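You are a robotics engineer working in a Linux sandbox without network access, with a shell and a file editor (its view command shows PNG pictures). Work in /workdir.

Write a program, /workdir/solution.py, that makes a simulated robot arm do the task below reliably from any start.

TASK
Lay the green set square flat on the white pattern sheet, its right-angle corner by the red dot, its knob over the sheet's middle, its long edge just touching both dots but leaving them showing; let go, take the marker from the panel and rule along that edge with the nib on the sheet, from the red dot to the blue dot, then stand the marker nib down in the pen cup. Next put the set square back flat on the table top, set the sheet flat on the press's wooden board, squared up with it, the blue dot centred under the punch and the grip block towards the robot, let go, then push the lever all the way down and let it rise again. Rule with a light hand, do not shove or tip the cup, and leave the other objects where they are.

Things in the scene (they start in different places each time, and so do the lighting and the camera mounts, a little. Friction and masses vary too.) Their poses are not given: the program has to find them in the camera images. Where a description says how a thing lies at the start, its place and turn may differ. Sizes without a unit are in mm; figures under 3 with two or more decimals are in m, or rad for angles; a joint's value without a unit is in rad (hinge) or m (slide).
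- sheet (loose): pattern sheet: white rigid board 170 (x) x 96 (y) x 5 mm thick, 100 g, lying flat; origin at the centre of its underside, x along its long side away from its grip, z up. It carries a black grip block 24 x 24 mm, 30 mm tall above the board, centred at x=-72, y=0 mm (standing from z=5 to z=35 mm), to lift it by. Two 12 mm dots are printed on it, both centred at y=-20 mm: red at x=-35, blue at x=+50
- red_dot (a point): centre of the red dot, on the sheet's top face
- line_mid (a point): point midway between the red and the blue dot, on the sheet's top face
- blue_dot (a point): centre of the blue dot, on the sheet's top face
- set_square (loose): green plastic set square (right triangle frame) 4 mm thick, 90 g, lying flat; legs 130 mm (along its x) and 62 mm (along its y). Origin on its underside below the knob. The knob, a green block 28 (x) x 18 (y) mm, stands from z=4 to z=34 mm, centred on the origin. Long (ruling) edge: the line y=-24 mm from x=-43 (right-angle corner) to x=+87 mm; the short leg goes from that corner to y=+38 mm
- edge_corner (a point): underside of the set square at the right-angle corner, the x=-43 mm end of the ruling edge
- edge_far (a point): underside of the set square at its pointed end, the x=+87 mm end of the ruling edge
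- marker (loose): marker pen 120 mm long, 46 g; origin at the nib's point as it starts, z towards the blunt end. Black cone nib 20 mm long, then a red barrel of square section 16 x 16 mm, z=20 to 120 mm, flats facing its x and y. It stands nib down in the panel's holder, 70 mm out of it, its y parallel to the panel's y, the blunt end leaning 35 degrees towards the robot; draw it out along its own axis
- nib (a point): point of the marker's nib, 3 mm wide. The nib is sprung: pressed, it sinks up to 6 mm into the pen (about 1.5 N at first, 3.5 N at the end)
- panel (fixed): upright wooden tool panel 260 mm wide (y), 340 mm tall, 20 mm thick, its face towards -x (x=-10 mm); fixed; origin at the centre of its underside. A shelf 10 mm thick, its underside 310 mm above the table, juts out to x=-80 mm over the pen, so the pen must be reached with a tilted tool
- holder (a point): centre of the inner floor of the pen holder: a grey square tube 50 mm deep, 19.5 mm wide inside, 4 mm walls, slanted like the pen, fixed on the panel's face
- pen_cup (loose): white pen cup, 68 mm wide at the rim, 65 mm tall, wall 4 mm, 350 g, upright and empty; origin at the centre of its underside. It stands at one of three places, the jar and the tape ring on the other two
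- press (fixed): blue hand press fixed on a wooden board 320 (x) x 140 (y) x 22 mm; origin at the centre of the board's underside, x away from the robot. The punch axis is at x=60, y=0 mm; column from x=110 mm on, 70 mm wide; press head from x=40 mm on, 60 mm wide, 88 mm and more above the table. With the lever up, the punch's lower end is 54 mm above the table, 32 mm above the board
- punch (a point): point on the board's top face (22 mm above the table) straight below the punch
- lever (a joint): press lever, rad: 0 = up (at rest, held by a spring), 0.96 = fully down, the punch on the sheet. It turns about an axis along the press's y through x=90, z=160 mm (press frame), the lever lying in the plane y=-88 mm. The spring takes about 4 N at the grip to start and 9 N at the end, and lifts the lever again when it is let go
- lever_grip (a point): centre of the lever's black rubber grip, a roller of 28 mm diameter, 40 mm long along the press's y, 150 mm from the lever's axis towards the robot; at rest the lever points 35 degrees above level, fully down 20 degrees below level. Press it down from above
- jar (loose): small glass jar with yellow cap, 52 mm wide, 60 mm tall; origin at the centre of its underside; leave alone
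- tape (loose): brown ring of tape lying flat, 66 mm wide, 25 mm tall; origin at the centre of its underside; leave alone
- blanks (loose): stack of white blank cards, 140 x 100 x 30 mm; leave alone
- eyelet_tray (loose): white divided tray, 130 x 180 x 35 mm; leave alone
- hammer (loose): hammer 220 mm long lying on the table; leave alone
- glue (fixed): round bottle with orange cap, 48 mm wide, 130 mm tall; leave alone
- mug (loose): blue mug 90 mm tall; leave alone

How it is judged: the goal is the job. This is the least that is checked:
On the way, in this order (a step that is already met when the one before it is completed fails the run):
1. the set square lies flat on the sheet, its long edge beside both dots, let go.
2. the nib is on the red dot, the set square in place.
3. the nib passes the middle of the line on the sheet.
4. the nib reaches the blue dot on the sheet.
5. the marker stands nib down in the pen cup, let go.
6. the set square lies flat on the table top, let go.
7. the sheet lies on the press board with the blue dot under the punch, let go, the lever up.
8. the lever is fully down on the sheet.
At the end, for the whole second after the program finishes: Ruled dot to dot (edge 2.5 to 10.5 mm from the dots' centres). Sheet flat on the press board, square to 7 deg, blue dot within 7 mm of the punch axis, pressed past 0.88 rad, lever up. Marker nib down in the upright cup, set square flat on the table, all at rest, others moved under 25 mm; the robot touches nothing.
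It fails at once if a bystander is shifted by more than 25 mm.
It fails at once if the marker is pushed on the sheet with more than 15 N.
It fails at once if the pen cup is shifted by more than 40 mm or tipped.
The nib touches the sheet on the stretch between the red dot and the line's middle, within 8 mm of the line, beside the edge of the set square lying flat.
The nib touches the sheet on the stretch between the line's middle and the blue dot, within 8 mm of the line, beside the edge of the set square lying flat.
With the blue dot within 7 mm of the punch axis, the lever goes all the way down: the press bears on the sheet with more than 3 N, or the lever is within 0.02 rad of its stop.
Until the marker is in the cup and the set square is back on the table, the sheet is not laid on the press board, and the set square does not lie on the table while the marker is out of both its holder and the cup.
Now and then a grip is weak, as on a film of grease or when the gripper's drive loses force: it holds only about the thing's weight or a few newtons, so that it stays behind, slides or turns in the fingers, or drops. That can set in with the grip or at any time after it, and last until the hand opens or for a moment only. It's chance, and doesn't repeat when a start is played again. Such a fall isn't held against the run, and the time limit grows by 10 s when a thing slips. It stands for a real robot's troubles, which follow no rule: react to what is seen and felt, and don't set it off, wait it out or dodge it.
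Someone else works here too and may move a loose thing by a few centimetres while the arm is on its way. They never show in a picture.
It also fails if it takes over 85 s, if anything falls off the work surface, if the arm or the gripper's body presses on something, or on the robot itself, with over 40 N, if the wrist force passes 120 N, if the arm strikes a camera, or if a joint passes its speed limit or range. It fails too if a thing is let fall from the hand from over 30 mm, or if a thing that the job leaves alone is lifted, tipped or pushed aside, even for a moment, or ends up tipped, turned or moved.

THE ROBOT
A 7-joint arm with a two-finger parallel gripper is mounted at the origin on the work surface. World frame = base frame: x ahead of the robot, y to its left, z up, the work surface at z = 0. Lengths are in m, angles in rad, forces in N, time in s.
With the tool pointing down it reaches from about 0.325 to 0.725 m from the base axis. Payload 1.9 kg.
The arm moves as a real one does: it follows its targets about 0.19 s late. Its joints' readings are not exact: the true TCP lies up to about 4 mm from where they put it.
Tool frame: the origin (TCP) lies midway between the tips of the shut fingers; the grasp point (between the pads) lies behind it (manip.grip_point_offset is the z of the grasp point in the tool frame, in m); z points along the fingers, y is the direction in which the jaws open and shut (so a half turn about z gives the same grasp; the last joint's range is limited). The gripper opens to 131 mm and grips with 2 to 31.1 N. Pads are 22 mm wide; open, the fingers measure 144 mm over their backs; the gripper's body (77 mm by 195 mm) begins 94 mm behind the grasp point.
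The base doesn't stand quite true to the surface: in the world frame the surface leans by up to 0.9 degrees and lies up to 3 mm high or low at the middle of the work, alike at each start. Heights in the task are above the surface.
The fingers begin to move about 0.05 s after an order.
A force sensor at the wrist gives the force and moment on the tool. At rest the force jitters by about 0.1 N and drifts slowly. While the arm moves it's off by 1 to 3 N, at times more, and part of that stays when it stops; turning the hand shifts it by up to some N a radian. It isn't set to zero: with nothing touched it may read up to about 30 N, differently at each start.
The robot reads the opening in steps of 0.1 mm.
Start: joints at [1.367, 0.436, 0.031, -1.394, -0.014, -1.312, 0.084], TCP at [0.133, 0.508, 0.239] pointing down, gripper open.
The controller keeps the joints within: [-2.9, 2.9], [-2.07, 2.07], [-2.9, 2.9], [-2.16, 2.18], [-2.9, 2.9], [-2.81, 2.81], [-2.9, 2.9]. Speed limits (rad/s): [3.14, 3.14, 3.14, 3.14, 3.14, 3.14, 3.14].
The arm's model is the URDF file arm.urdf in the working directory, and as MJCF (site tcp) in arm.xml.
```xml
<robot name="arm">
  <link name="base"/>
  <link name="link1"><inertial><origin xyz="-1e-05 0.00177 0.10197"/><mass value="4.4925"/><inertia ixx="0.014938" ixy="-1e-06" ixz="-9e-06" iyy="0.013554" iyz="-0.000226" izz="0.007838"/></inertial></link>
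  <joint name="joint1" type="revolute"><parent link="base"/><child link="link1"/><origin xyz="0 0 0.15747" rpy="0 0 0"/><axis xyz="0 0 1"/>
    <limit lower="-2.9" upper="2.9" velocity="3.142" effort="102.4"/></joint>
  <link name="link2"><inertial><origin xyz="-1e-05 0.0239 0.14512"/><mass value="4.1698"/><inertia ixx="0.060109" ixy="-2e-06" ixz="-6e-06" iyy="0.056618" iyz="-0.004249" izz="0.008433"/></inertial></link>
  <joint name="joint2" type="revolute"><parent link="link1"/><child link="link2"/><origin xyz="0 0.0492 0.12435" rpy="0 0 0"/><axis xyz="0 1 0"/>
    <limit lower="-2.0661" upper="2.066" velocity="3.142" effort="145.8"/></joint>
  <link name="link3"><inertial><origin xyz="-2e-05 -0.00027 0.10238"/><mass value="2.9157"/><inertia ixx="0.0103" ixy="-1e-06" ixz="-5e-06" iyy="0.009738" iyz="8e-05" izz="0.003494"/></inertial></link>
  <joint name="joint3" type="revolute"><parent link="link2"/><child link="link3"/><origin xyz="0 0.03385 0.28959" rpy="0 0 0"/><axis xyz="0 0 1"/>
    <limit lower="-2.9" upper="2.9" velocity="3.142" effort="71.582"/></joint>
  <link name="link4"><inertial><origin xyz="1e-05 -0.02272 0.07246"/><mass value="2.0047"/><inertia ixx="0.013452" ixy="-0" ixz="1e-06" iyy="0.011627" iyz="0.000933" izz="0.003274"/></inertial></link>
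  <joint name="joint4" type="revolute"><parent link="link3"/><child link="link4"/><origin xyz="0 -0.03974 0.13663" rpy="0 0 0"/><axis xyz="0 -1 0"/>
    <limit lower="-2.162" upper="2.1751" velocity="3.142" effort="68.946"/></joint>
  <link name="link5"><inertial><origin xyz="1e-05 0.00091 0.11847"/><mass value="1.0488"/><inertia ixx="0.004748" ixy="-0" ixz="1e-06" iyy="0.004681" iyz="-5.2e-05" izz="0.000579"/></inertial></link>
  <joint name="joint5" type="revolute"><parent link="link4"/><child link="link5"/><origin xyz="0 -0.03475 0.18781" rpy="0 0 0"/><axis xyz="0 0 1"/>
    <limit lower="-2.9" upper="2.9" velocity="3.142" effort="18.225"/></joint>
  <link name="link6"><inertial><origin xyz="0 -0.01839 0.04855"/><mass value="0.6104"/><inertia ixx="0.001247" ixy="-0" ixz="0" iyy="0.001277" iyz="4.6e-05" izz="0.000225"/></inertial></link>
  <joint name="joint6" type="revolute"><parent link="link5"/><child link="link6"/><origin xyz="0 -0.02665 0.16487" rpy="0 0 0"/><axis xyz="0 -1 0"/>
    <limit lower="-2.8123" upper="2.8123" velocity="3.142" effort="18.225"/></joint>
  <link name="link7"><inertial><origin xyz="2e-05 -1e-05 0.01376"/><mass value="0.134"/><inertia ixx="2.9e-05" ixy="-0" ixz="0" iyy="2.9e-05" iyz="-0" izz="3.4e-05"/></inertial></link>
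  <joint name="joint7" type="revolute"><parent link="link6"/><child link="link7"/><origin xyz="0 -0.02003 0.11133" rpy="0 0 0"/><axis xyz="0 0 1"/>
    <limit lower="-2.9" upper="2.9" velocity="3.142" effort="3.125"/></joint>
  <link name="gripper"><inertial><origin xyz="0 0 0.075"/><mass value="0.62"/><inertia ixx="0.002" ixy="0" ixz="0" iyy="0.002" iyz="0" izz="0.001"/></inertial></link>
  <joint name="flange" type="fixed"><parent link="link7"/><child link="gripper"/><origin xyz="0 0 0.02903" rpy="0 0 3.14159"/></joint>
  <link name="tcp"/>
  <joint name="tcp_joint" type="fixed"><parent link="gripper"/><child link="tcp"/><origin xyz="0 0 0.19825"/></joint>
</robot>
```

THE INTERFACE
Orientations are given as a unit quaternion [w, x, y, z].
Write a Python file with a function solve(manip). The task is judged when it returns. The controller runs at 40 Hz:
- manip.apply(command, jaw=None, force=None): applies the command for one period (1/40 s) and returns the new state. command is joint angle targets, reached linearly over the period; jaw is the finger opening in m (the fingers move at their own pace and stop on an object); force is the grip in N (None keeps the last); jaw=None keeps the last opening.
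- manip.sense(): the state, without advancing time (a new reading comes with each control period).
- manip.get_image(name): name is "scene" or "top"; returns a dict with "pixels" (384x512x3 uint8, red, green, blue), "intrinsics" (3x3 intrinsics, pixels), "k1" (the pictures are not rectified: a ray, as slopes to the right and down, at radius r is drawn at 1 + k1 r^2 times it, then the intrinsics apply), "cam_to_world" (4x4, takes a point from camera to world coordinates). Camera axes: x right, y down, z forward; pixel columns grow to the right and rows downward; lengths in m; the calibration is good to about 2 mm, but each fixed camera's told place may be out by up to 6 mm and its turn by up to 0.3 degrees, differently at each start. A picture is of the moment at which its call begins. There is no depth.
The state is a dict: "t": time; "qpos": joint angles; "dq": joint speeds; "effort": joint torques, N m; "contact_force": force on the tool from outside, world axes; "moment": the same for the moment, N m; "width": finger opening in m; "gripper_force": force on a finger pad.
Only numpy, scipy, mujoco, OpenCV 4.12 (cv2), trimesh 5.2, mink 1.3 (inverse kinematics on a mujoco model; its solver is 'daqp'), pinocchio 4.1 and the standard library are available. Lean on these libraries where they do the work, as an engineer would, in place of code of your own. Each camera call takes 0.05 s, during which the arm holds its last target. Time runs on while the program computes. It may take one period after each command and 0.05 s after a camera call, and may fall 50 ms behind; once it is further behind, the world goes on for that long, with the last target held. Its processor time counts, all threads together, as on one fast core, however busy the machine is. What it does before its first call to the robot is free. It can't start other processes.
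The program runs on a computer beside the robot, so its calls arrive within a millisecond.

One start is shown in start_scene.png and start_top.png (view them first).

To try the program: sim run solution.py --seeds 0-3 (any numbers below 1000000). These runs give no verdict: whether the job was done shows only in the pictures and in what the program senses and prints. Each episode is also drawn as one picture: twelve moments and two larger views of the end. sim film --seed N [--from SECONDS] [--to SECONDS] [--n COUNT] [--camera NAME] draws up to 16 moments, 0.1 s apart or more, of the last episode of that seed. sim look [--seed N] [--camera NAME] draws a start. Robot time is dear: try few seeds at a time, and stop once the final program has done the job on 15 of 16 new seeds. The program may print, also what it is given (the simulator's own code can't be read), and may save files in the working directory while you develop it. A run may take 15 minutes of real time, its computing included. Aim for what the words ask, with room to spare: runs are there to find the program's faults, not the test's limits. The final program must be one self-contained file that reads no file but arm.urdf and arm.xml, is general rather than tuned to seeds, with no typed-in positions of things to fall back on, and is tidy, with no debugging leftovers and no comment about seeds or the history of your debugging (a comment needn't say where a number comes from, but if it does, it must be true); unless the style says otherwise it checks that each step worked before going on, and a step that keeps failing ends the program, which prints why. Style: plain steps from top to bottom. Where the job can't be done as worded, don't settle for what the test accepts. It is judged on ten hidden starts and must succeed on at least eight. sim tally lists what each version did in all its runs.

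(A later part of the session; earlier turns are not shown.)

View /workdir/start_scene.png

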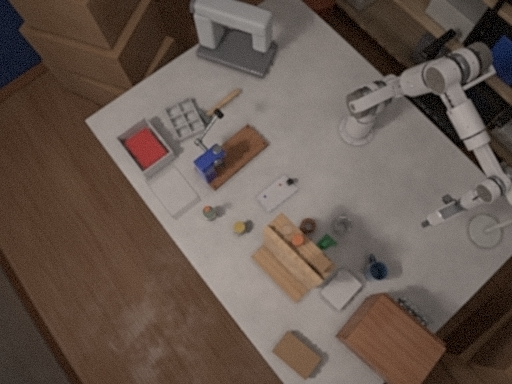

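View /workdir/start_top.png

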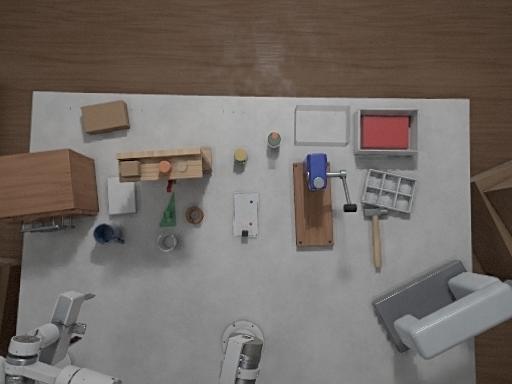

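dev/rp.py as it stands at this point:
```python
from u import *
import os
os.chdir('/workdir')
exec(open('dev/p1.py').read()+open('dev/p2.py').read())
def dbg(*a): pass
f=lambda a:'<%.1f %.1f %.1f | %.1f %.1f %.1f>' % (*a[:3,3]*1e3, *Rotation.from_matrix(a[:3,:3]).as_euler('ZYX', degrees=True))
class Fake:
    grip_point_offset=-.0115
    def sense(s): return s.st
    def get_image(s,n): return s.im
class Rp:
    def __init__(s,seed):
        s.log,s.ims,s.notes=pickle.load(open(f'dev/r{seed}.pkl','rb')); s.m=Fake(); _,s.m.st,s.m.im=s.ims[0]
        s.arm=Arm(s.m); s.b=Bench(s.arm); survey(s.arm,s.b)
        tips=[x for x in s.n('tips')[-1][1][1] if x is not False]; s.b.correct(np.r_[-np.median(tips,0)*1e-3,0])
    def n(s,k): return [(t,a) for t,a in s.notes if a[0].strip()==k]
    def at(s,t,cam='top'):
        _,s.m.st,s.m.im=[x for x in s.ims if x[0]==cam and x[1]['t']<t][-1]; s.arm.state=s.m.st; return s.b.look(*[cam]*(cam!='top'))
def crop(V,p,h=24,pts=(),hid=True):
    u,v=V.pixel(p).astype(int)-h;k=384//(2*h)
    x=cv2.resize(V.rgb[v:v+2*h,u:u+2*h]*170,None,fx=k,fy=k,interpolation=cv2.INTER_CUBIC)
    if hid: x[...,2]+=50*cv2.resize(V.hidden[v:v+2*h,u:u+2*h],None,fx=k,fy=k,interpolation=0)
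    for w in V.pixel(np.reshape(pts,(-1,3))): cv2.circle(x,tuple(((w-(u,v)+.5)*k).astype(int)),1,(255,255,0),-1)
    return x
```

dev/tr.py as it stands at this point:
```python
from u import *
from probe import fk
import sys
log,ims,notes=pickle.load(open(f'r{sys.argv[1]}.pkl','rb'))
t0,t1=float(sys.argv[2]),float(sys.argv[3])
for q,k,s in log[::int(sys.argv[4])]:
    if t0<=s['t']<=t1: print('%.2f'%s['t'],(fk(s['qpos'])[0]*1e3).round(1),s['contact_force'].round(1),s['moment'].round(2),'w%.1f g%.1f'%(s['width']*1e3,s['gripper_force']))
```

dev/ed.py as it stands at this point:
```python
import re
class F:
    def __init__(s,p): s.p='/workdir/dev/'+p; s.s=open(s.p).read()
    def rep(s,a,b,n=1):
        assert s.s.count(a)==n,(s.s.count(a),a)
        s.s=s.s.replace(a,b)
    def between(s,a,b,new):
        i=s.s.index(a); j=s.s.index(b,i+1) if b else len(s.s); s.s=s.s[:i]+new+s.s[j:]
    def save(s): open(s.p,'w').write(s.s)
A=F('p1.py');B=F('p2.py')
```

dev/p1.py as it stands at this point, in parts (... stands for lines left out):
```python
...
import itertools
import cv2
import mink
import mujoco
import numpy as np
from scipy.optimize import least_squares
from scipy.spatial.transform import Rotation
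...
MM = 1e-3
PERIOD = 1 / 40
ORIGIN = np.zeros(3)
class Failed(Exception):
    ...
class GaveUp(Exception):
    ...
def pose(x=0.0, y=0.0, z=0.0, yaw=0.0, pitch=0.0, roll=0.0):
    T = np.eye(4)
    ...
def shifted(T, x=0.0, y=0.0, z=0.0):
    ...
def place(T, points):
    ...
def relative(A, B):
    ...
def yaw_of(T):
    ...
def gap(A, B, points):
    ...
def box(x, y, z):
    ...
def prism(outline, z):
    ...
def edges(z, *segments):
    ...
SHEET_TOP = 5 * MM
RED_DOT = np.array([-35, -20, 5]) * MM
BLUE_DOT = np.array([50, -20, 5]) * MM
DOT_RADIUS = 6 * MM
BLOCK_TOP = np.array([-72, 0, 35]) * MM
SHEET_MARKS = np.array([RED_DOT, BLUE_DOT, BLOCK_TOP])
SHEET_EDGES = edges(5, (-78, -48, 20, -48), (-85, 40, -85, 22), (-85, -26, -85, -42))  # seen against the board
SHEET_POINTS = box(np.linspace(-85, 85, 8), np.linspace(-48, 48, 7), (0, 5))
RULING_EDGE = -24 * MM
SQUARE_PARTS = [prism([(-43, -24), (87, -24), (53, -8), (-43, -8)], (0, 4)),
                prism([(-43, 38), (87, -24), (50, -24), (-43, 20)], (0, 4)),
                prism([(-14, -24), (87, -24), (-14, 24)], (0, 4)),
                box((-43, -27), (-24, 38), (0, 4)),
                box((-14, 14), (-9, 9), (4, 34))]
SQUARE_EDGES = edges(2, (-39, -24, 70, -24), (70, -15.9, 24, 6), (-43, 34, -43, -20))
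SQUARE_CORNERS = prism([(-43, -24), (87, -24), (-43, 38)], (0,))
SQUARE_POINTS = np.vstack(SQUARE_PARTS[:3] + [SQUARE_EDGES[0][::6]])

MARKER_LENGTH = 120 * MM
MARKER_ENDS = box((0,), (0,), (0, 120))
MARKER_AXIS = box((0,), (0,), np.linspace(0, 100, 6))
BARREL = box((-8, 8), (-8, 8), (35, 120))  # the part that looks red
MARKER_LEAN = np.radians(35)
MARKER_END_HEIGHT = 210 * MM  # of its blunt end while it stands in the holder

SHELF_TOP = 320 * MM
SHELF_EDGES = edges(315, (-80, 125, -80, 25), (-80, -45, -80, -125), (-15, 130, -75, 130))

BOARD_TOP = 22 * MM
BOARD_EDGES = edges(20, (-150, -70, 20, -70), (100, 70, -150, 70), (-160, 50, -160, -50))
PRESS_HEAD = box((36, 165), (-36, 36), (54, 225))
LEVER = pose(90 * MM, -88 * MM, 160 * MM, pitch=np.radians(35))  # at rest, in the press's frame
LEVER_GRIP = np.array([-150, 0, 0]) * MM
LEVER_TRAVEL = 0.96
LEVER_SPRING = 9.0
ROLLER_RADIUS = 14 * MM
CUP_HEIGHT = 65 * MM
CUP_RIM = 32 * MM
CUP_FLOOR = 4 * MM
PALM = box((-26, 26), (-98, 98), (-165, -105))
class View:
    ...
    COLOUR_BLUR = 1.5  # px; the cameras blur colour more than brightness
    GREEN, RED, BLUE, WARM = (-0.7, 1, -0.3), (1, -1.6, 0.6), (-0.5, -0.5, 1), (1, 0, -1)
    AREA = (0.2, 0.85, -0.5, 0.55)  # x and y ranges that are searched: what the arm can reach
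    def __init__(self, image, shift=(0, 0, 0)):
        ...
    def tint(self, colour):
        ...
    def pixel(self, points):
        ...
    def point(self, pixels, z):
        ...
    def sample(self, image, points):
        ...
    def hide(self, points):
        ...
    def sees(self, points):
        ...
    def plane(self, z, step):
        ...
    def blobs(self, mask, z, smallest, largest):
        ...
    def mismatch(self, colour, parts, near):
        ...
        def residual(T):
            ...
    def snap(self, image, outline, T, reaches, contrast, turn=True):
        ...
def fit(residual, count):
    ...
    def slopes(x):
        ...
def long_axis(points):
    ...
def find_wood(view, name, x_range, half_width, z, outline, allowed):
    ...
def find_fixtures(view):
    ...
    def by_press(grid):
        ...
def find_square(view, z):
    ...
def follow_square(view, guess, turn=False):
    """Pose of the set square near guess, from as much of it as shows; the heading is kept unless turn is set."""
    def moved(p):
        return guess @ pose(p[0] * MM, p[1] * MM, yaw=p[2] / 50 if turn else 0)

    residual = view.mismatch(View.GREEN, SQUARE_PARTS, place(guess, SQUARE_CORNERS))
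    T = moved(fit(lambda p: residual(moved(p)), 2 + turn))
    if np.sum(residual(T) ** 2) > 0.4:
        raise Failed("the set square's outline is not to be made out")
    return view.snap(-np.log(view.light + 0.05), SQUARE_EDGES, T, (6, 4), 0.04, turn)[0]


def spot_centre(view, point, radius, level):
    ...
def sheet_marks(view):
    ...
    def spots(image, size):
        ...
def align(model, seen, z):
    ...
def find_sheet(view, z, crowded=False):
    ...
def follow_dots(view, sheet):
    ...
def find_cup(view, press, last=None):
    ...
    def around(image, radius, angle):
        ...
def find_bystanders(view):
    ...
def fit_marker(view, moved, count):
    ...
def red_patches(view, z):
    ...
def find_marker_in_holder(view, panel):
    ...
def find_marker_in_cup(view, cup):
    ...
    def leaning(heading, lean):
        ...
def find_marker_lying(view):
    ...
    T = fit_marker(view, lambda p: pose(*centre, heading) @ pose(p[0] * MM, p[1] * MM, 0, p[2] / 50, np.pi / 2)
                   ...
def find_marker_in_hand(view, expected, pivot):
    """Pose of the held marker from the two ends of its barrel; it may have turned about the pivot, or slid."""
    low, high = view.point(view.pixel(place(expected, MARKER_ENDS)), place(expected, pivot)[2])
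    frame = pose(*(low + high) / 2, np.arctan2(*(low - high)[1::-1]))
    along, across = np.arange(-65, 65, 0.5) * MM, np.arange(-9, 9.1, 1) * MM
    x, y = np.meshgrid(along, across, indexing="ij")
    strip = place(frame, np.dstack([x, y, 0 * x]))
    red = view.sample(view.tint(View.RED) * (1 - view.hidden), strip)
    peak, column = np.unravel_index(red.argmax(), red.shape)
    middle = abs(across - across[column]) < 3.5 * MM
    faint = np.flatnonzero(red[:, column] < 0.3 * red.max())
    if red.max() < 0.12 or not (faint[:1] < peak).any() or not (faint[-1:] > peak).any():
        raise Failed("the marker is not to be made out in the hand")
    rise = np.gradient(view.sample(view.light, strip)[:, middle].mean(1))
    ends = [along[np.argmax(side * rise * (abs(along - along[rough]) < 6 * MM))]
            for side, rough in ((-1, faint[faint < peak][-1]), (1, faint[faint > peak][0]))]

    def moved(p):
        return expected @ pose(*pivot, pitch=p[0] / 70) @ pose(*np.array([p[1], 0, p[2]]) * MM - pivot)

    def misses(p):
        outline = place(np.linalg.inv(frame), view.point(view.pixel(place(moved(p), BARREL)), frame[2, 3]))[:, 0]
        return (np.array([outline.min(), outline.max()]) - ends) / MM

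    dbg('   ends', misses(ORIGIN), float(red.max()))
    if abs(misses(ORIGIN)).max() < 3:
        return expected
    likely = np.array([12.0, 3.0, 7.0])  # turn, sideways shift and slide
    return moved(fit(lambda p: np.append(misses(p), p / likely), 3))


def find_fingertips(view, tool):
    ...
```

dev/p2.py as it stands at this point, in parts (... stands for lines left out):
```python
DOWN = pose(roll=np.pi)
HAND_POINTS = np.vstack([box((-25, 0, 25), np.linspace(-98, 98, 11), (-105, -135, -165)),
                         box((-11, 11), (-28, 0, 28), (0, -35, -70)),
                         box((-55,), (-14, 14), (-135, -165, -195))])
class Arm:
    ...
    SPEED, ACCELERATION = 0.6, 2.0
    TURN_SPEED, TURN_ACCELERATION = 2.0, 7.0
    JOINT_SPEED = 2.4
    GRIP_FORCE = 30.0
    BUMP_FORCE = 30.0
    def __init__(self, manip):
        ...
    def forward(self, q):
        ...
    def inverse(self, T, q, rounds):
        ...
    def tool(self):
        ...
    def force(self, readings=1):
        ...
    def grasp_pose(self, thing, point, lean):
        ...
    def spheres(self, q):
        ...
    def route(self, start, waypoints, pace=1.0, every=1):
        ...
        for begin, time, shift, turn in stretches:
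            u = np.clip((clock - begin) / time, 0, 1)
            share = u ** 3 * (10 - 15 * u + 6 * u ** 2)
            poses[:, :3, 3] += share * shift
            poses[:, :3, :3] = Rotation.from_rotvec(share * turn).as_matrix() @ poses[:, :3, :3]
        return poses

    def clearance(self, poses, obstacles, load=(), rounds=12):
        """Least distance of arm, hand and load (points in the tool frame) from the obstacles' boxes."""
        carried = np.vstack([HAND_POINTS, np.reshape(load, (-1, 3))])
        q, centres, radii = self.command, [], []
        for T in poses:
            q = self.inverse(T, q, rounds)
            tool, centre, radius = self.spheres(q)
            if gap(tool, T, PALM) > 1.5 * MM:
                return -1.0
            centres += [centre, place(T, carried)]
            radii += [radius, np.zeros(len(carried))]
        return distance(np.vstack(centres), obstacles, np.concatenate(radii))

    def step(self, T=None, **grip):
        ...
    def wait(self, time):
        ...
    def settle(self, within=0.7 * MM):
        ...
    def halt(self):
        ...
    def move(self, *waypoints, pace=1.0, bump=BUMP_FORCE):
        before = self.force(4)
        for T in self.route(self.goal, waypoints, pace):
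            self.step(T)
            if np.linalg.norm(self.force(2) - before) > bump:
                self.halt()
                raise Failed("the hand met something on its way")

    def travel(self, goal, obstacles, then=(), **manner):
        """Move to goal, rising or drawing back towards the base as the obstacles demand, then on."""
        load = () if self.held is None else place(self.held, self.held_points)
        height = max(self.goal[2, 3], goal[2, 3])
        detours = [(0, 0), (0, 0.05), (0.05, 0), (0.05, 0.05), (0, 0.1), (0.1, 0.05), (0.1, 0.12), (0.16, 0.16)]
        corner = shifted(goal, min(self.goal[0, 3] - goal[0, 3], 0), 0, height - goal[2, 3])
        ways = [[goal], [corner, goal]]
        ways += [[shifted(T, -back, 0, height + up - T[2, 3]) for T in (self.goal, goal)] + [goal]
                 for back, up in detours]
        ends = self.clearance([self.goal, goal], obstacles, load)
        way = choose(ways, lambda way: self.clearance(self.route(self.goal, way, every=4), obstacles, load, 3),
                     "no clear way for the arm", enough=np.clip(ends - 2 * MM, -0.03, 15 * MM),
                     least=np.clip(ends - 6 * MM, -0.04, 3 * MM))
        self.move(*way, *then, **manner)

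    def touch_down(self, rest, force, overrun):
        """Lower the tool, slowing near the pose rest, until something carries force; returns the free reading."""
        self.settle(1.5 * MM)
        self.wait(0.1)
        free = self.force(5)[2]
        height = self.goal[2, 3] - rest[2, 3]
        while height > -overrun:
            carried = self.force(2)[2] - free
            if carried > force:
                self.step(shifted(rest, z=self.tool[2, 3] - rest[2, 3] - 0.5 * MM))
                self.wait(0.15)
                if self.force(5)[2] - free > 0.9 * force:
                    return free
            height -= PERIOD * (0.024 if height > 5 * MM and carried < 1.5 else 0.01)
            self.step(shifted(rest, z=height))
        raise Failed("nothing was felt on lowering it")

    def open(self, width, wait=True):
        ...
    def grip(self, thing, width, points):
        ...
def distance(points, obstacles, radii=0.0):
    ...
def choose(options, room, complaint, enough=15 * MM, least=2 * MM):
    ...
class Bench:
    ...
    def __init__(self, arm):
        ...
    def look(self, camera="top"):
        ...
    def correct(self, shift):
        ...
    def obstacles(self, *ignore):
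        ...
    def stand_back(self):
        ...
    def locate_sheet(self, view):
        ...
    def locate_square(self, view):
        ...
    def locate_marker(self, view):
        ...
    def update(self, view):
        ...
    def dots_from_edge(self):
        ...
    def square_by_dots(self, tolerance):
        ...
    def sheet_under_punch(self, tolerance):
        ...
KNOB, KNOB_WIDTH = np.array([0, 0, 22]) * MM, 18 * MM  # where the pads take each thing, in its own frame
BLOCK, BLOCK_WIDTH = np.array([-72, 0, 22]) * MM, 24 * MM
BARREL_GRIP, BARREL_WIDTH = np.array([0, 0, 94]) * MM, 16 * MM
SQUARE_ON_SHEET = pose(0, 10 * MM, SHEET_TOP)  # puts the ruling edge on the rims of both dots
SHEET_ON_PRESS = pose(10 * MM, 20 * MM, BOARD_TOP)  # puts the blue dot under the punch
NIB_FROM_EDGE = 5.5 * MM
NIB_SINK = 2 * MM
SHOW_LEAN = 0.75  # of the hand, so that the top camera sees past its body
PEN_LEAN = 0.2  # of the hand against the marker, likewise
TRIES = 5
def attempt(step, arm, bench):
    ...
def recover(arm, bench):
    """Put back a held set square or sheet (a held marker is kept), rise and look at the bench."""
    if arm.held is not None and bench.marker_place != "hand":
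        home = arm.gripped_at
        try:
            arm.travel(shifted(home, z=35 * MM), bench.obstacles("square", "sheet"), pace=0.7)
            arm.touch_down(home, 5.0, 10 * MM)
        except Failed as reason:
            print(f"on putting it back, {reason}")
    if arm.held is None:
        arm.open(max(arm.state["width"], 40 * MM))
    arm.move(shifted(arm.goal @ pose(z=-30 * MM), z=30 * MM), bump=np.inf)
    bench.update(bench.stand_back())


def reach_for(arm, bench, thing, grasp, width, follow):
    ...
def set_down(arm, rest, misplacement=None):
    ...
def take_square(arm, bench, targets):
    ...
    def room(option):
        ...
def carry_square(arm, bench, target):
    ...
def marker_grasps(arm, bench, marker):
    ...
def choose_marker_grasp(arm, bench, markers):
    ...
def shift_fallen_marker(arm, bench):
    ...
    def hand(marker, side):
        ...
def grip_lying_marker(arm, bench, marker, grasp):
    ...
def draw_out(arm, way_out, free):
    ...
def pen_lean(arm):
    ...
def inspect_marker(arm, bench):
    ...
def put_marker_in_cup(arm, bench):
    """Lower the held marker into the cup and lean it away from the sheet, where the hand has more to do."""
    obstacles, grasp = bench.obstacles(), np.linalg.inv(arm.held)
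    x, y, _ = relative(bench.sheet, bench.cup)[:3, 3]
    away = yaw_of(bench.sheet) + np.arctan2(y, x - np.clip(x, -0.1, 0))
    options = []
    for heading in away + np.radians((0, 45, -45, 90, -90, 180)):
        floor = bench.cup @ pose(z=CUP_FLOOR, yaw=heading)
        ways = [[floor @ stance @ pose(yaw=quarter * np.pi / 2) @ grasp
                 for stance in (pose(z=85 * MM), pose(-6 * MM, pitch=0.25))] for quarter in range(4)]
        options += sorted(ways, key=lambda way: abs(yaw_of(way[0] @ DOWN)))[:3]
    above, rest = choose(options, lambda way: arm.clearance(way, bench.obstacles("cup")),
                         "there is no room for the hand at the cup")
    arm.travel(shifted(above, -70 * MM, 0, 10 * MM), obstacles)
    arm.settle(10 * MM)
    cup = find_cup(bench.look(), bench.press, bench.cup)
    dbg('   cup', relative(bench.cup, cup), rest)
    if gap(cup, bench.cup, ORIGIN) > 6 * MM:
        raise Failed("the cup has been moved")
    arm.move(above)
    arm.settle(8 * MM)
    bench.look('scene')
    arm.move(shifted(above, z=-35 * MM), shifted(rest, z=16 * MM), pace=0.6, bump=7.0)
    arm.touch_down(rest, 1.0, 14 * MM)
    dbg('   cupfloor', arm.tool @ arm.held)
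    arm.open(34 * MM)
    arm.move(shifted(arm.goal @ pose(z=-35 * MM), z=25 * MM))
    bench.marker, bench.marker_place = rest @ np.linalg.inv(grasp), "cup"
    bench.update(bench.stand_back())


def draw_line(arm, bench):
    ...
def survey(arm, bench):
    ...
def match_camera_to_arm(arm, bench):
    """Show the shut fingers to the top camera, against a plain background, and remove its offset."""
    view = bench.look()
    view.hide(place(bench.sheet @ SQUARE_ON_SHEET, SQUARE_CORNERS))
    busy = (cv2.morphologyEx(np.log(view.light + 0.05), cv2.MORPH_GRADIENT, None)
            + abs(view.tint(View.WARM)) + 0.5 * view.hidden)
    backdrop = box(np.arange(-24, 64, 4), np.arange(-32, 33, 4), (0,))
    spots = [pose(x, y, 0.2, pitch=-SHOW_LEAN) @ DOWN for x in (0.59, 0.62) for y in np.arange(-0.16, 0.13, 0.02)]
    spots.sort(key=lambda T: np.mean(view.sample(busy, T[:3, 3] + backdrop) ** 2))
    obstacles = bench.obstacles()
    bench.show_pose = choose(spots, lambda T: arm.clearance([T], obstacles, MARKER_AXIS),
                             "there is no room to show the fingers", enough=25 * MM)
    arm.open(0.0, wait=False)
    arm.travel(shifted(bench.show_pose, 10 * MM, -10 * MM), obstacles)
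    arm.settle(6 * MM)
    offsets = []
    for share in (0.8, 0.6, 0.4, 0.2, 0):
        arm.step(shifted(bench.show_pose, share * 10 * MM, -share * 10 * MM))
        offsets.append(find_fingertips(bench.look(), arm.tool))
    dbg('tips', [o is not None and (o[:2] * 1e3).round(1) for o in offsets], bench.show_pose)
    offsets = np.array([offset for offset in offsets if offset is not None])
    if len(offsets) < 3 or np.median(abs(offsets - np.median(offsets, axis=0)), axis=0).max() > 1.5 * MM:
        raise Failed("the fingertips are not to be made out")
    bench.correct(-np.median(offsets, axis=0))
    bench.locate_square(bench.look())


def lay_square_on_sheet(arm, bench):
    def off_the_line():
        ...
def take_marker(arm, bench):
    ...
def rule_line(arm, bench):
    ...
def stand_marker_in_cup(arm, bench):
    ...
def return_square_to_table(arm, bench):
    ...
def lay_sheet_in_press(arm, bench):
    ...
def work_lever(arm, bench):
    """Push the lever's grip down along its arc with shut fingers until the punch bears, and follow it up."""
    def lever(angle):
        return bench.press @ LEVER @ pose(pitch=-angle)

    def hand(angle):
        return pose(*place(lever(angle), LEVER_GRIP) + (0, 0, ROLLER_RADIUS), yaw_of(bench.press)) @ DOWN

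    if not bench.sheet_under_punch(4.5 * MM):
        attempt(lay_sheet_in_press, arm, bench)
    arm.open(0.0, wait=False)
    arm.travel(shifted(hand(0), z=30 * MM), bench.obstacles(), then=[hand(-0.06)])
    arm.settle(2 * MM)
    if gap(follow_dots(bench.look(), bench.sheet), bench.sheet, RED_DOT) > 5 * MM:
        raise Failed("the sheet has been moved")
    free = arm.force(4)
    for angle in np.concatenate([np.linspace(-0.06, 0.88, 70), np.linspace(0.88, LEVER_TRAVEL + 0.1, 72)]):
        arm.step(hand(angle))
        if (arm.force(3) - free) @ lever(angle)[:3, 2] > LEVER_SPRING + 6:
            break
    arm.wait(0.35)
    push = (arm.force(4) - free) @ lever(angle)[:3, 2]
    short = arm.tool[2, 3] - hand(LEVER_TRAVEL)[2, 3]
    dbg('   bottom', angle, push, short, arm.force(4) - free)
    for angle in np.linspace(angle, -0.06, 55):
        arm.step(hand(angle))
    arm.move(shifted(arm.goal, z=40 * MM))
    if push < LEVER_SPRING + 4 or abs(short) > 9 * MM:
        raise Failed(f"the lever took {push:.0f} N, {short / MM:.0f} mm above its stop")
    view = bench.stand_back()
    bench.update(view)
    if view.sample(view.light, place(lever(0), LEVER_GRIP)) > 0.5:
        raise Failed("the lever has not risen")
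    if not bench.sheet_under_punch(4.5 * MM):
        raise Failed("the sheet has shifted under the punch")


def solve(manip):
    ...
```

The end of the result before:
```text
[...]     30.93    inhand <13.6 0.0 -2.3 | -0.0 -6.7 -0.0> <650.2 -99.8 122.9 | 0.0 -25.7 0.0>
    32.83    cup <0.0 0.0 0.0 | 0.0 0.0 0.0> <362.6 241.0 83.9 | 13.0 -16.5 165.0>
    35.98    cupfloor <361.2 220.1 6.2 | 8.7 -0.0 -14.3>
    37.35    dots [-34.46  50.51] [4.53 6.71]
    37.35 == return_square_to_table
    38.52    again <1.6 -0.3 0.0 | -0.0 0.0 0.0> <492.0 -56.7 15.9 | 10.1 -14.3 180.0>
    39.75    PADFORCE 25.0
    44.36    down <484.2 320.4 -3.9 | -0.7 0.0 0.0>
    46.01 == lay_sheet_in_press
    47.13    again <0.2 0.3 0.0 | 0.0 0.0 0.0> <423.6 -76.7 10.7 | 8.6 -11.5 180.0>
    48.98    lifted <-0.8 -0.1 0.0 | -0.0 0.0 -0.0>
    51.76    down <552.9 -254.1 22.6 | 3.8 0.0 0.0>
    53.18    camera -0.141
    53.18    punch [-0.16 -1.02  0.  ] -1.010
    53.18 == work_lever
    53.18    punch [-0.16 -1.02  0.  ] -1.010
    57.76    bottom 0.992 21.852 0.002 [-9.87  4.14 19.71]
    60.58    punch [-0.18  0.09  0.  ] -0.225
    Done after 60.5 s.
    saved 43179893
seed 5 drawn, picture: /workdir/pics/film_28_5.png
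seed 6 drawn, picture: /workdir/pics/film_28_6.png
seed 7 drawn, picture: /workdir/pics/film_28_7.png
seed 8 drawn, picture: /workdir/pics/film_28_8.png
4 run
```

```bash
cd /workdir/dev; python3 -c "
from rp import *
o=[]
for sd in (5,6,7,8):
    r=Rp(sd)
    held=relative(r.arm.grasp_pose(np.eye(4),BARREL_GRIP,.2),np.eye(4))
    for t,a in r.n('inhand'):
        V=r.at(t);T=r.arm.tool;o.append(crop(V,place(T,(0,0,.02)),16,place(T@held,np.vstack([BARREL,ORIGIN]))))
    F=np.array([s['contact_force'] for q,k,s in r.log]);n=np.linalg.norm(F-np.median(F,0),axis=1)
    print(sd,[(round(r.log[i][2]['t'],2),round(n[i])) for i in np.flatnonzero(n>13)[::4]])
r=Rp(6);V=r.at(r.n('cupfloor')[0][0],'scene');o.append(crop(V,r.arm.tool[:3,3],64,hid=0))
print(f(r.b.panel),f(r.b.cup),[(f(T),c.max(0)) for T,c in r.b.bystanders])
save('a.png',grid(o,5))
"; python3 tr.py 6 26.2 33 5; cd ..; sim film --seed 6 --from 27 --to 32 --n 6 --camera top
```

View /workdir/dev/a.png

```text
5 [(53.55, 14), (53.65, 17), (53.75, 20), (53.85, 21), (53.95, 21), (54.05, 21)]
6 [(34.15, 14)]
7 [(53.21, 14), (53.31, 18), (53.41, 22), (53.51, 23), (53.61, 24), (53.71, 24), (53.81, 17)]
8 [(57.28, 13), (57.38, 17), (57.48, 20), (57.58, 22), (57.68, 23), (57.78, 23), (57.88, 23)]
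<681.8 206.9 0.0 | -10.7 0.0 0.0> <651.0 5.9 0.0 | 0.0 0.0 0.0> [('<534.3 143.2 0.0 | 0.0 0.0 0.0>', array([0.03, 0.03, 0.06])), ('<318.0 295.9 0.0 | 0.0 0.0 0.0>', array([0.03, 0.03, 0.06])), ('<762.9 -99.7 0.0 | 0.0 0.0 0.0>', array([0.03, 0.03, 0.13])), ('<346.9 534.8 0.0 | 0.0 0.0 0.0>', array([0.055, 0.055, 0.09 ]))]
26.30 [589.6 -79.8 200. ] [-4.6 12.3  3.1] [ 0.33  0.6  -0.09] w15.8 g30.0
26.43 [589.9 -79.5 200. ] [-4.5 12.4  3. ] [ 0.33  0.59 -0.09] w15.8 g30.0
26.55 [589.1 -78.6 198.9] [-5.  12.1  3.2] [ 0.33  0.61 -0.09] w15.8 g30.0
26.68 [588.8 -76.6 199.1] [-5.  13.   3.3] [ 0.31  0.56 -0.07] w15.8 g30.0
26.80 [588.2 -72.5 197.5] [-4.4 12.6  3.5] [ 0.28  0.57 -0.05] w15.8 g30.0
26.93 [588.4 -65.1 196. ] [-5.  12.1  2.2] [ 0.23  0.52 -0.02] w15.8 g30.0
27.05 [589.1 -53.8 194.4] [-3.5 14.5  2.6] [0.21 0.46 0.05] w15.8 g30.0
27.18 [589.3 -41.1 192.2] [-3.3 13.9  2.9] [0.18 0.38 0.14] w15.8 g30.0
27.30 [588.7 -28.4 189.4] [-5.1 14.1  3.8] [0.2  0.29 0.22] w15.8 g30.0
27.43 [587.7 -16.6 186.5] [-6.  15.5  0.5] [0.23 0.22 0.27] w15.8 g30.0
27.55 [586.6  -6.4 183.8] [-6.4 15.2  1.6] [0.28 0.18 0.32] w15.8 g30.0
27.68 [585.7   1.4 181.9] [-5.1 15.3  1.5] [0.32 0.16 0.35] w15.8 g30.0
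27.80 [585.1   6.2 180.9] [-6.4 15.6  2. ] [0.36 0.14 0.37] w15.8 g30.0
27.98 [584.4   7.2 182. ] [-6.9 14.3  1.8] [0.35 0.15 0.38] w15.8 g30.0
28.10 [586.4   6.7 183.7] [-7.8 16.4  2.1] [0.35 0.2  0.4 ] w15.8 g30.0
28.23 [602.1   6.  182.9] [-7.4 15.2  2.1] [0.37 0.19 0.39] w15.8 g30.0
28.35 [628.2   6.2 177.5] [-4.7 14.2  1.9] [0.36 0.1  0.36] w15.8 g30.0
28.48 [645.3   6.4 171.9] [-6.4 15.   1.3] [0.34 0.1  0.37] w15.8 g30.0
28.65 [652.4   7.  172.2] [-7.6 15.2  1.3] [0.37 0.15 0.39] w15.8 g30.0
28.77 [653.6   7.  172.6] [-7.5 15.4  1.5] [0.37 0.17 0.39] w15.8 g30.0
28.90 [654.7   6.9 165.9] [-6.9 16.   2.1] [0.36 0.13 0.39] w15.8 g30.0
29.02 [654.1   7.  152.6] [-7.6 15.8  0.8] [0.38 0.15 0.39] w15.8 g30.0
29.15 [655.1   6.5 140.5] [-7.4 15.6  0.3] [0.38 0.19 0.37] w15.8 g30.0
29.27 [658.9   7.4 130.1] [-7.7 14.5  1.7] [0.39 0.16 0.33] w15.8 g30.0
29.40 [664.    8.6 118.4] [-7.8 15.3  1.4] [0.44 0.1  0.3 ] w15.8 g30.0
29.52 [667.9   9.9 106.8] [-6.7 15.6  2.7] [0.46 0.05 0.26] w15.8 g30.0
29.65 [668.6  11.1  98.6] [-7.1 15.6  0.9] [0.47 0.05 0.25] w15.8 g30.0
29.77 [668.5  10.9  97.7] [-7.4 14.7  1.8] [0.47 0.04 0.22] w15.8 g30.0
29.90 [668.6  10.4  99.7] [-7.6 15.7  1.7] [0.48 0.06 0.23] w15.8 g30.0
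30.02 [669.   10.  101.7] [-7.  15.5  1.9] [0.5  0.06 0.23] w15.8 g30.0
30.15 [668.9  10.  102. ] [-7.3 15.5  1.6] [0.49 0.06 0.24] w15.8 g30.0
30.27 [669.1   9.8 100.8] [-6.8 15.3  2.4] [0.47 0.05 0.24] w15.8 g30.0
30.40 [668.6  10.   97. ] [-7.6 15.1  2. ] [0.48 0.04 0.23] w15.8 g30.0
30.52 [668.7  10.   94.6] [-7.6 14.8  1.9] [0.49 0.07 0.24] w15.8 g30.0
30.65 [668.8  10.2  92. ] [-7.3 15.2  1.4] [0.48 0.04 0.24] w15.8 g30.0
30.77 [668.8  10.3  90.2] [-7.2 15.   1.6] [0.47 0.05 0.23] w15.8 g30.0
30.90 [668.9  10.3  88.9] [-7.3 15.   2.1] [0.48 0.05 0.24] w15.8 g30.0
31.02 [668.8  10.3  87.6] [-7.2 15.4  1.9] [0.49 0.05 0.24] w15.8 g30.0
31.15 [668.9  10.3  86.8] [-7.2 15.   3. ] [0.54 0.16 0.23] w15.8 g30.0
31.27 [668.8  10.2  86.2] [-7.4 15.4  3.2] [0.56 0.22 0.22] w15.8 g30.0
31.40 [669.1   9.9  86.4] [-7.1 15.2  1.9] [0.5  0.06 0.23] w17.3 g0.0
31.52 [668.8   9.6  86. ] [-8.  14.8  2. ] [0.47 0.09 0.22] w32.0 g0.0
31.65 [668.9   9.6  88. ] [-7.4 15.6  1.2] [0.49 0.06 0.24] w33.9 g0.0
31.77 [671.4   9.1  99.4] [-8.1 14.7  1.5] [0.51 0.09 0.22] w34.0 g0.0
31.90 [670.5   7.8 112.4] [-7.1 15.6  2.2] [0.51 0.09 0.22] w34.0 g0.0
32.02 [668.7   3.  130.2] [-7.3 15.3  3.2] [0.47 0.12 0.23] w34.0 g0.0
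32.15 [666.6   1.9 137.1] [-6.9 15.5  1.7] [0.48 0.08 0.23] w37.4 g0.0
32.27 [665.8   1.8 137.9] [-7.5 14.6  2.1] [0.5  0.07 0.23] w39.8 g0.0
32.40 [660.5   1.4 139.2] [-6.9 14.8  1.8] [0.49 0.05 0.22] w40.0 g0.0
32.52 [653.6  -1.5 155.7] [-7.1 15.2  1.4] [0.47 0.1  0.23] w40.0 g0.0
32.65 [648.2  -3.  174.7] [-5.8 16.9  1.8] [0.49 0.11 0.23] w40.0 g0.0
32.77 [645.3  -3.1 185.9] [-7.  15.3  1.9] [0.49 0.08 0.25] w40.0 g0.0
32.90 [642.   -1.9 191.2] [-6.9 16.4  1. ] [0.48 0.07 0.22] w40.0 g0.0
picture: /workdir/pics/part_1_6.png
```

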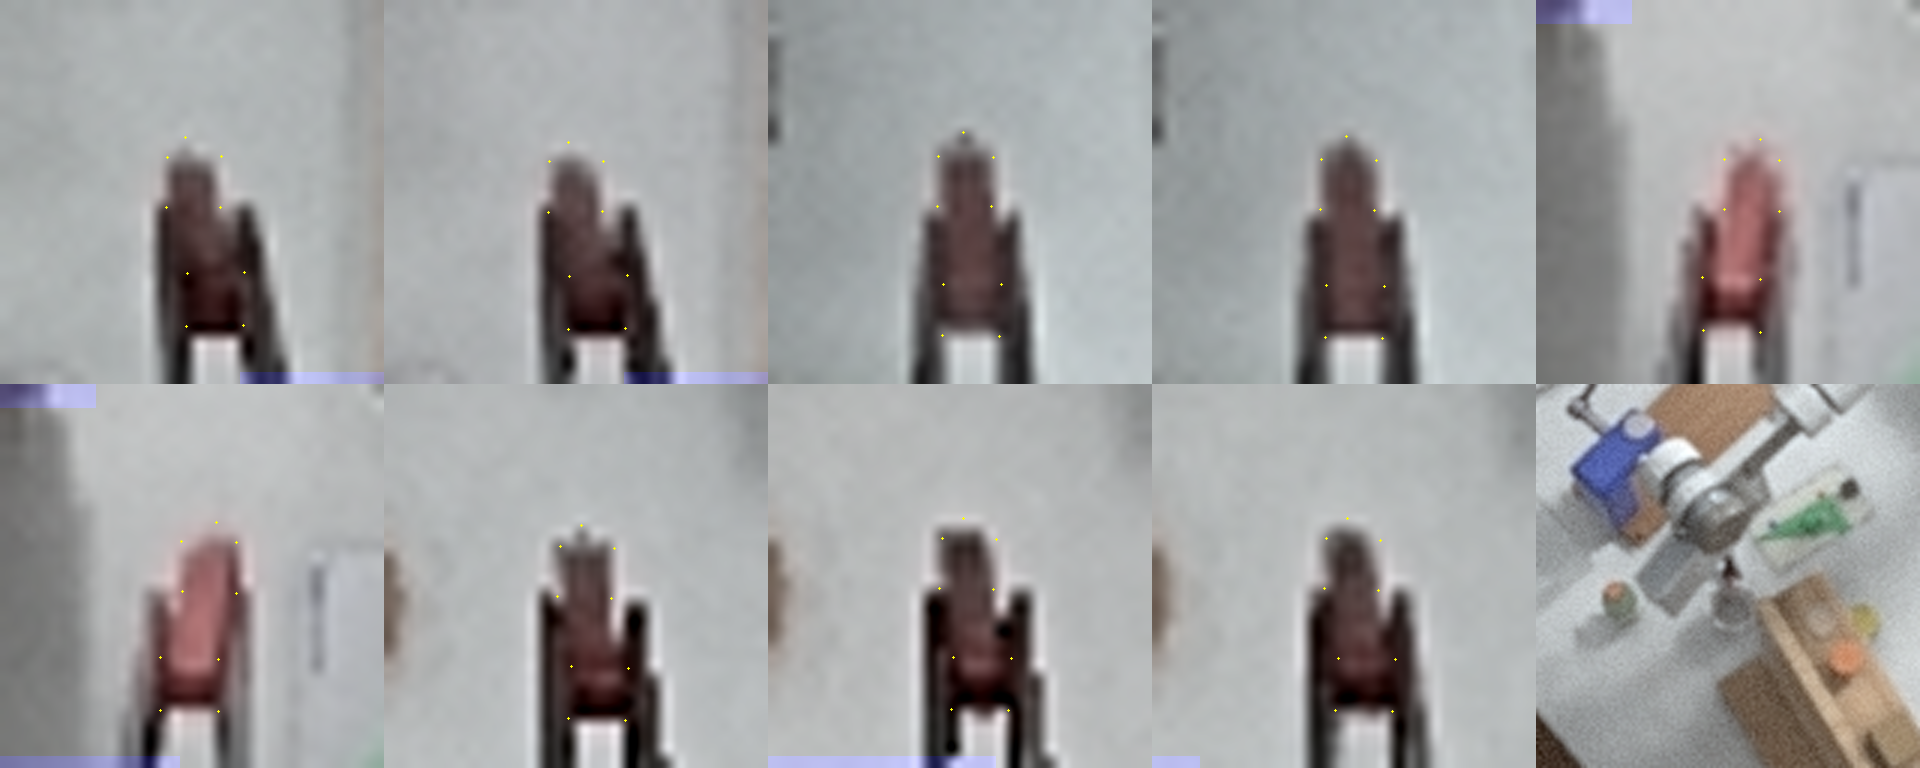

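```bash
cd /workdir/dev; python3 - <<'E'
from ed import *
A.between("    rise = np.gradient(","    def moved(p):\n        return expected",'''    rise = np.gradient(cv2.GaussianBlur(view.sample(view.light, strip), (1, 0), 3)[:, middle].mean(1))
    ends = [along[np.argmax(side * rise * (abs(along - along[rough] - side * 6 * MM) < 10 * MM))]
            for side, rough in ((-1, faint[faint < peak][-1]), (1, faint[faint > peak][0]))]

''')
A.rep("view.pixel(place(moved(p), BARREL)), frame[2, 3]))[:, 0]\n        return (np.array([outline.min(), outline.max()]) - ends) / MM","view.pixel(place(moved(p), BODY)), frame[2, 3]))[:, 0]\n        return (np.array([outline.min(), outline.max()]) - ends) / MM")
A.rep("MARKER_LEAN =","BODY = box((-8, 8), (-8, 8), (32, 120))  # its dark outline, seen at a slant from the blunt end\nMARKER_LEAN =")
A.rep("from the two ends of its barrel","from the two ends of its outline")
A.rep("abs(misses(ORIGIN)).max() < 3:","abs(misses(ORIGIN)).max() < 3.5:")
B.between("    def travel(","    def touch_down",'''    def ways(self, goal):
        """Lists of waypoints that lead to goal, the shortest first."""
        start = self.goal
        height = max(start[2, 3], goal[2, 3])
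        yield [goal]
        yield [shifted(goal, min(start[0, 3] - goal[0, 3], 0), 0, height - goal[2, 3]), goal]
        for back, up in ((0, 0), (0, 0.05), (0.05, 0), (0.05, 0.05), (0, 0.1), (0.05, 0.1), (0.1, 0.1)):
            yield [shifted(T, -back, 0, height + up - T[2, 3]) for T in (start, goal)] + [goal]
        for x, z in ((0.45, 0.2), (0.4, 0.28), (0.48, 0.32)):
            yield [shifted(T, min(x - T[0, 3], 0), 0, z - T[2, 3]) for T in (start, goal)] + [goal]
        for aside in (-0.06, 0.06):
            yield [shifted(T, 0, aside, height + 0.03 - T[2, 3]) for T in (start, goal)] + [goal]

    def travel(self, goal, obstacles, then=(), **manner):
        """Move to goal, rising or drawing back towards the base as the obstacles demand, then on."""
        ends = self.clearance([self.goal, goal], obstacles)
        way = choose(self.ways(goal), lambda way: self.clearance(self.route(self.goal, way, every=4), obstacles, 3),
                     "there is no clear way for the arm", enough=np.clip(ends - 2 * MM, -0.03, 15 * MM),
                     least=np.clip(ends - 6 * MM, -0.04, 3 * MM))
        self.move(*way, *then, **manner)

''')
B.rep("obstacles, load=(), rounds=12):","obstacles, rounds=12):")
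B.rep("arm, hand and load (points in the tool frame) from the obstacles' boxes.","arm, hand and held thing from the obstacles; -1 if a pose is out of reach.")
B.rep("carried = np.vstack([HAND_POINTS, np.reshape(load, (-1, 3))])","carried = HAND_POINTS if self.held is None else np.vstack([HAND_POINTS, place(self.held, self.held_points)])")
B.rep("arm.clearance([T], obstacles, MARKER_AXIS)","arm.clearance([T, T @ pose(z=70 * MM)], obstacles)")
B.rep('fingers", enough=25 * MM)','fingers")')
B.rep('''    arm.move(shifted(arm.goal @ pose(z=-30 * MM), z=30 * MM), bump=np.inf)
''','''    obstacles = bench.obstacles()
    retreats = [shifted(arm.goal @ pose(z=-back * MM), z=up * MM)
                for back, up in ((0, 15), (0, 45), (30, 25), (50, 0), (30, 60), (0, 90))]
    arm.move(choose(retreats, lambda T: arm.clearance([T], obstacles), "the hand is hemmed in", least=-20 * MM),
             bump=np.inf)
''')
B.rep('''    arm.travel(shifted(above, -70 * MM, 0, 10 * MM), obstacles)
''','''    short_of_it = (pose(*above[:3, 3] - (back, 0, 0), pitch=-PEN_LEAN) @ DOWN for back in (0.07, 0.1, 0.14, 0.04))
    arm.travel(choose(short_of_it, lambda T: arm.clearance([T], obstacles), "there is no room by the cup"), obstacles)
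''')
B.rep("    arm.move(above)\n","    arm.travel(above, obstacles)\n")
A.save();B.save()
E
cat > kin.py <<'E'
# offline planner test: perfect arm, oracle perception
import sys,os,time,collections
os.environ['OMP_NUM_THREADS']='1';os.environ['OPENBLAS_NUM_THREADS']='1'
os.chdir('/workdir')
exec(open('dev/p1.py').read()+open('dev/p2.py').read())
import traceback
def dbg(*a): pass
f=lambda a:'<%.0f %.0f %.0f | %.0f %.0f %.0f>' % (*a[:3,3]*1e3, *Rotation.from_matrix(a[:3,:3]).as_euler('ZYX', degrees=True))
class M:
    grip_point_offset=-.0115
    def __init__(s): s.q=np.array([1.367,.436,.031,-1.394,-.014,-1.312,.084]);s.t=0;s.w=.13;s.f=np.zeros(3);s.slow=0
    def sense(s): return dict(t=s.t,qpos=s.q,contact_force=s.f,width=s.w,gripper_force=30)
    def apply(s,q,jaw=None,force=None):
        s.q=q;s.t+=.025
        if jaw is not None: s.w=max(jaw,s.obj)
        return s.sense()
    obj=0
g0=Arm.grip
def grip(s,t,w,p): s.manip.obj=w; g0(s,t,w,p); s.manip.obj=0
Arm.grip=grip
def td(s,rest,force,o): s.move(rest); return -2.
Arm.touch_down=td
class V:
    camera=pose(.41,-.03,1.6)
    def sees(s,p): return np.zeros(1,bool)
Bench.look=lambda s,*a:V()
Bench.update=lambda s,v:None
follow_square=lambda v,g:g
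follow_dots=lambda v,g:g
find_cup=lambda v,p,l:l
find_marker_in_hand=lambda v,e,p:e
def leaning(cup,heading,lean=.57):
    nib = CUP_RIM - 2 * MM - 8 * MM / np.cos(lean) - (CUP_HEIGHT - CUP_FLOOR) * np.tan(lean)
    return cup @ pose(yaw=heading) @ pose(nib, 0, CUP_FLOOR, pitch=lean)
p0=put_marker_in_cup
def put_marker_in_cup(arm,b):
    p0(arm,b); b.marker=leaning(b.cup,np.arctan2(b.marker[1,2],b.marker[0,2])+R.normal()*.5)
def layout(seed):
    global R
    R=np.random.default_rng(seed);U=R.uniform
    arm=Arm(M());b=Bench(arm)
    while 1:
        b.panel=pose(U(.64,.71),U(.2,.305),0,U(-.19,.14));b.press=pose(U(.515,.605),U(-.295,-.195),0,U(-.12,.12))
        b.sheet=pose(U(.465,.56),U(-.075,.05),0,U(-.25,.25));b.square=b.square_home=pose(U(.43,.56),U(.25,.36),0,U(-.4,.4))
        P=[pose(U(.3,.38),U(.22,.34)),pose(U(.44,.56),U(.11,.2)),pose(U(.63,.71),U(-.03,.07))];k=R.permutation(3)
        b.cup=P[k[0]];bx=lambda h,r=30:box((-r,r),(-r,r),(0,h))
        b.bystanders=[(P[k[1]],bx(60)),(P[k[2]],bx(60)),(pose(U(.73,.78),U(-.11,-.08)),bx(130)),(pose(U(.33,.4),U(.5,.57)),bx(90,55))]
        b.marker=b.panel@pose(-.103,0,.21,pitch=-MARKER_LEAN)@pose(z=-.12)
        ring=place(b.cup,box((-34,0,34),(-34,0,34),(10,)))
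        if distance(place(b.square,SQUARE_POINTS),b.obstacles('square'))>8e-3 and distance(place(b.sheet,SHEET_POINTS),b.obstacles('sheet'))>.015 and distance(ring,b.obstacles('cup'))>.01: break
    spots=[pose(x,y,.2,pitch=-SHOW_LEAN)@DOWN for x in (.59,.62) for y in np.arange(-.16,.13,.02)];spots=[spots[i] for i in R.permutation(len(spots))]
    b.show_pose=choose(spots,lambda T:arm.clearance([T,T@pose(z=.07)],b.obstacles()),'show')
    return arm,b
def run(a):
    seed,mode=a;arm,b=layout(seed);t0=time.process_time()
    try:
        arm.travel(b.show_pose,b.obstacles())
        lay_square_on_sheet(arm,b);take_marker(arm,b)
        if mode=='cup': b.stand_back(); b.marker_slips=5
        if mode=='fall':
            arm.held=None;b.stand_back()
            while 1:
                m=pose(R.uniform(.42,.68),R.uniform(-.15,.35),.008,R.uniform(-3.14,3.14),np.pi/2)@pose(z=-.06)
                if distance(place(m,box((0,),(0,),range(0,121,20))),b.obstacles()+[(b.sheet,SHEET_POINTS)])>.012: break
            b.marker=m;b.marker_place='table'
        rule_line(arm,b);stand_marker_in_cup(arm,b);return_square_to_table(arm,b);lay_sheet_in_press(arm,b)
        try: work_lever(arm,b)
        except Failed as e:
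            if 'lever took' not in str(e): raise
        b.stand_back()
    except (Failed,GaveUp) as e:
        e2=e.__cause__ or e
        return seed,'/'.join(x.name for x in traceback.extract_tb(e2.__traceback__)[1:-1]),'cup'+f(b.cup)+' panel'+f(b.panel)+' sheet'+f(b.sheet)+' at'+f(arm.goal)+' mk'+f(b.marker@pose(z=.12,pitch=-1.57))
    return seed,'ok',arm.manip.t
def attempt(step,arm,b): return step(arm,b)
if __name__=='__main__':
    import multiprocessing as mp
    res=mp.Pool(4).map(run,[(i,sys.argv[1]) for i in range(int(sys.argv[2]))])
    for r in [r for r in res if r[1]!='ok'][:25]: print(*r)
    print(collections.Counter(r[1] for r in res),np.percentile([r[2] for r in res if r[1]=='ok'],[0,50,100]))
E
time python3 kin.py nominal 200; python3 -c "
import rp
from rp import *
rp.dbg=lambda *a: print('     ',*a) if a[0].strip() in('ends',) else 0
for sd in range(2,9):
    r=Rp(sd);print(sd)
    held=relative(r.arm.grasp_pose(np.eye(4),BARREL_GRIP,.2),np.eye(4))
    for t,a in r.n('inhand'):
        V=r.at(t);T=r.arm.tool@held; find_marker_in_hand(V,T,BARREL_GRIP+(0,0,.006))"
```

```text
3 take_marker/travel cup<653 35 0 | 0 0 0> panel<646 225 0 | 4 0 0> sheet<511 -55 0 | 7 0 0> at<310 -45 200 | 0 0 180> mk<543 217 210 | -176 -55 -180>
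26 stand_marker_in_cup/put_marker_in_cup/put_marker_in_cup/stand_back/travel cup<653 -19 0 | 0 0 0> panel<707 217 0 | 2 0 0> sheet<509 -26 0 | -12 0 0> at<676 -23 142 | 90 -11 -165> mk<676 -18 120 | 3 -76 90>
31 stand_marker_in_cup/put_marker_in_cup/put_marker_in_cup/stand_back/travel cup<653 0 0 | 0 0 0> panel<703 207 0 | 2 0 0> sheet<470 -53 0 | 14 0 0> at<676 2 142 | 103 -11 -165> mk<676 7 120 | 16 -76 90>
67 stand_marker_in_cup/put_marker_in_cup/put_marker_in_cup/stand_back/travel cup<657 8 0 | 0 0 0> panel<669 213 0 | -1 0 0> sheet<494 -31 0 | -12 0 0> at<680 8 142 | 100 -11 -165> mk<680 13 120 | 13 -76 90>
81 take_marker/travel cup<691 -9 0 | 0 0 0> panel<670 222 0 | 6 0 0> sheet<509 -63 0 | -6 0 0> at<310 -53 200 | 0 0 180> mk<568 211 210 | -174 -55 -180>
84 return_square_to_table/carry_square/travel cup<479 164 0 | 0 0 0> panel<658 277 0 | -5 0 0> sheet<486 48 0 | 2 0 0> at<489 58 46 | 2 -14 180> mk<475 210 105 | 94 -57 0>
119 stand_marker_in_cup/put_marker_in_cup/put_marker_in_cup/stand_back/travel cup<666 27 0 | 0 0 0> panel<694 208 0 | -1 0 0> sheet<549 -64 0 | -12 0 0> at<688 20 142 | 80 -11 -165> mk<690 25 120 | -7 -76 90>
122 return_square_to_table/carry_square/travel cup<506 183 0 | 0 0 0> panel<648 286 0 | -6 0 0> sheet<482 -1 0 | 11 0 0> at<482 9 46 | 11 -10 180> mk<476 218 105 | 131 -57 0>
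123 stand_marker_in_cup/put_marker_in_cup/put_marker_in_cup/stand_back/travel cup<704 -7 0 | 0 0 0> panel<688 206 0 | -7 0 0> sheet<553 -40 0 | 9 0 0> at<721 -23 142 | 55 -11 -165> mk<724 -20 120 | -32 -76 90>
129 take_marker/travel cup<552 177 0 | 0 0 0> panel<667 225 0 | 6 0 0> sheet<551 -30 0 | 12 0 0> at<310 -20 200 | 0 0 180> mk<564 214 210 | -174 -55 -180>
134 take_marker/travel cup<552 118 0 | 0 0 0> panel<663 241 0 | 7 0 0> sheet<543 -60 0 | -12 0 0> at<310 -51 200 | 0 0 180> mk<561 229 210 | -173 -55 -180>
145 stand_marker_in_cup/put_marker_in_cup/put_marker_in_cup/stand_back/travel cup<681 -11 0 | 0 0 0> panel<682 228 0 | 6 0 0> sheet<491 21 0 | -7 0 0> at<703 -19 142 | 78 -11 -165> mk<704 -15 120 | -9 -76 90>
156 rule_line/draw_line/travel cup<529 134 0 | 0 0 0> panel<701 293 0 | 2 0 0> sheet<465 -24 0 | -9 0 0> at<590 -120 200 | 0 -43 180> mk<598 291 210 | -178 -55 180>
165 lay_square_on_sheet/take_square cup<536 188 0 | 0 0 0> panel<672 261 0 | 4 0 0> sheet<476 48 0 | 14 0 0> at<590 -20 200 | 0 -43 180> mk<570 254 210 | -176 -55 -180>
178 stand_marker_in_cup/put_marker_in_cup/put_marker_in_cup/stand_back/travel cup<664 -8 0 | 0 0 0> panel<652 210 0 | 1 0 0> sheet<501 -16 0 | -11 0 0> at<687 -9 143 | 91 -6 -166> mk<688 -7 120 | 3 -76 90>
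186 stand_marker_in_cup/put_marker_in_cup/put_marker_in_cup/stand_back/travel cup<643 30 0 | 0 0 0> panel<678 267 0 | 6 0 0> sheet<489 -11 0 | -1 0 0> at<667 32 142 | 102 -11 -165> mk<666 36 120 | 15 -76 90>
195 take_marker/travel cup<376 304 0 | 0 0 0> panel<642 209 0 | 4 0 0> sheet<481 6 0 | 2 0 0> at<310 16 200 | 0 0 180> mk<540 202 210 | -176 -55 -180>
Counter({'ok': 183, 'stand_marker_in_cup/put_marker_in_cup/put_marker_in_cup/stand_back/travel': 8, 'take_marker/travel': 5, 'return_square_to_table/carry_square/travel': 2, 'rule_line/draw_line/travel': 1, 'lay_square_on_sheet/take_square': 1}) [39.4   41.6   47.375]
2
         ends [-1.2019  4.5516] 0.44670459628105164
         ends [-1.3239  1.4023] 0.4573086202144623
3
         ends [-0.9979  4.6347] 0.5861518979072571
         ends [0.3055 3.0188] 0.5657300353050232
4
         ends [ 0.7582 -0.2843] 0.42672139406204224
         ends [-0.4259 -0.42  ] 0.41272449493408203
5
         ends [1.9908 3.3563] 0.46726194024086
         ends [1.7466 1.2468] 0.43200185894966125
6
         ends [-0.8959 -5.088 ] 0.2781999409198761
         ends [-0.7039 -2.6588] 0.2785134017467499
7
         ends [-2.1565  1.3413] 0.49777770042419434
         ends [-1.2682  1.1625] 0.4917648136615753
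8
         ends [-0.8037  2.3792] 0.5129595994949341
         ends [-0.0593  1.2723] 0.5125361084938049
         ends [-0.2099 -0.6588] 0.4491138458251953

real	0m40.846s
user	2m29.709s
sys	0m0.307s
```

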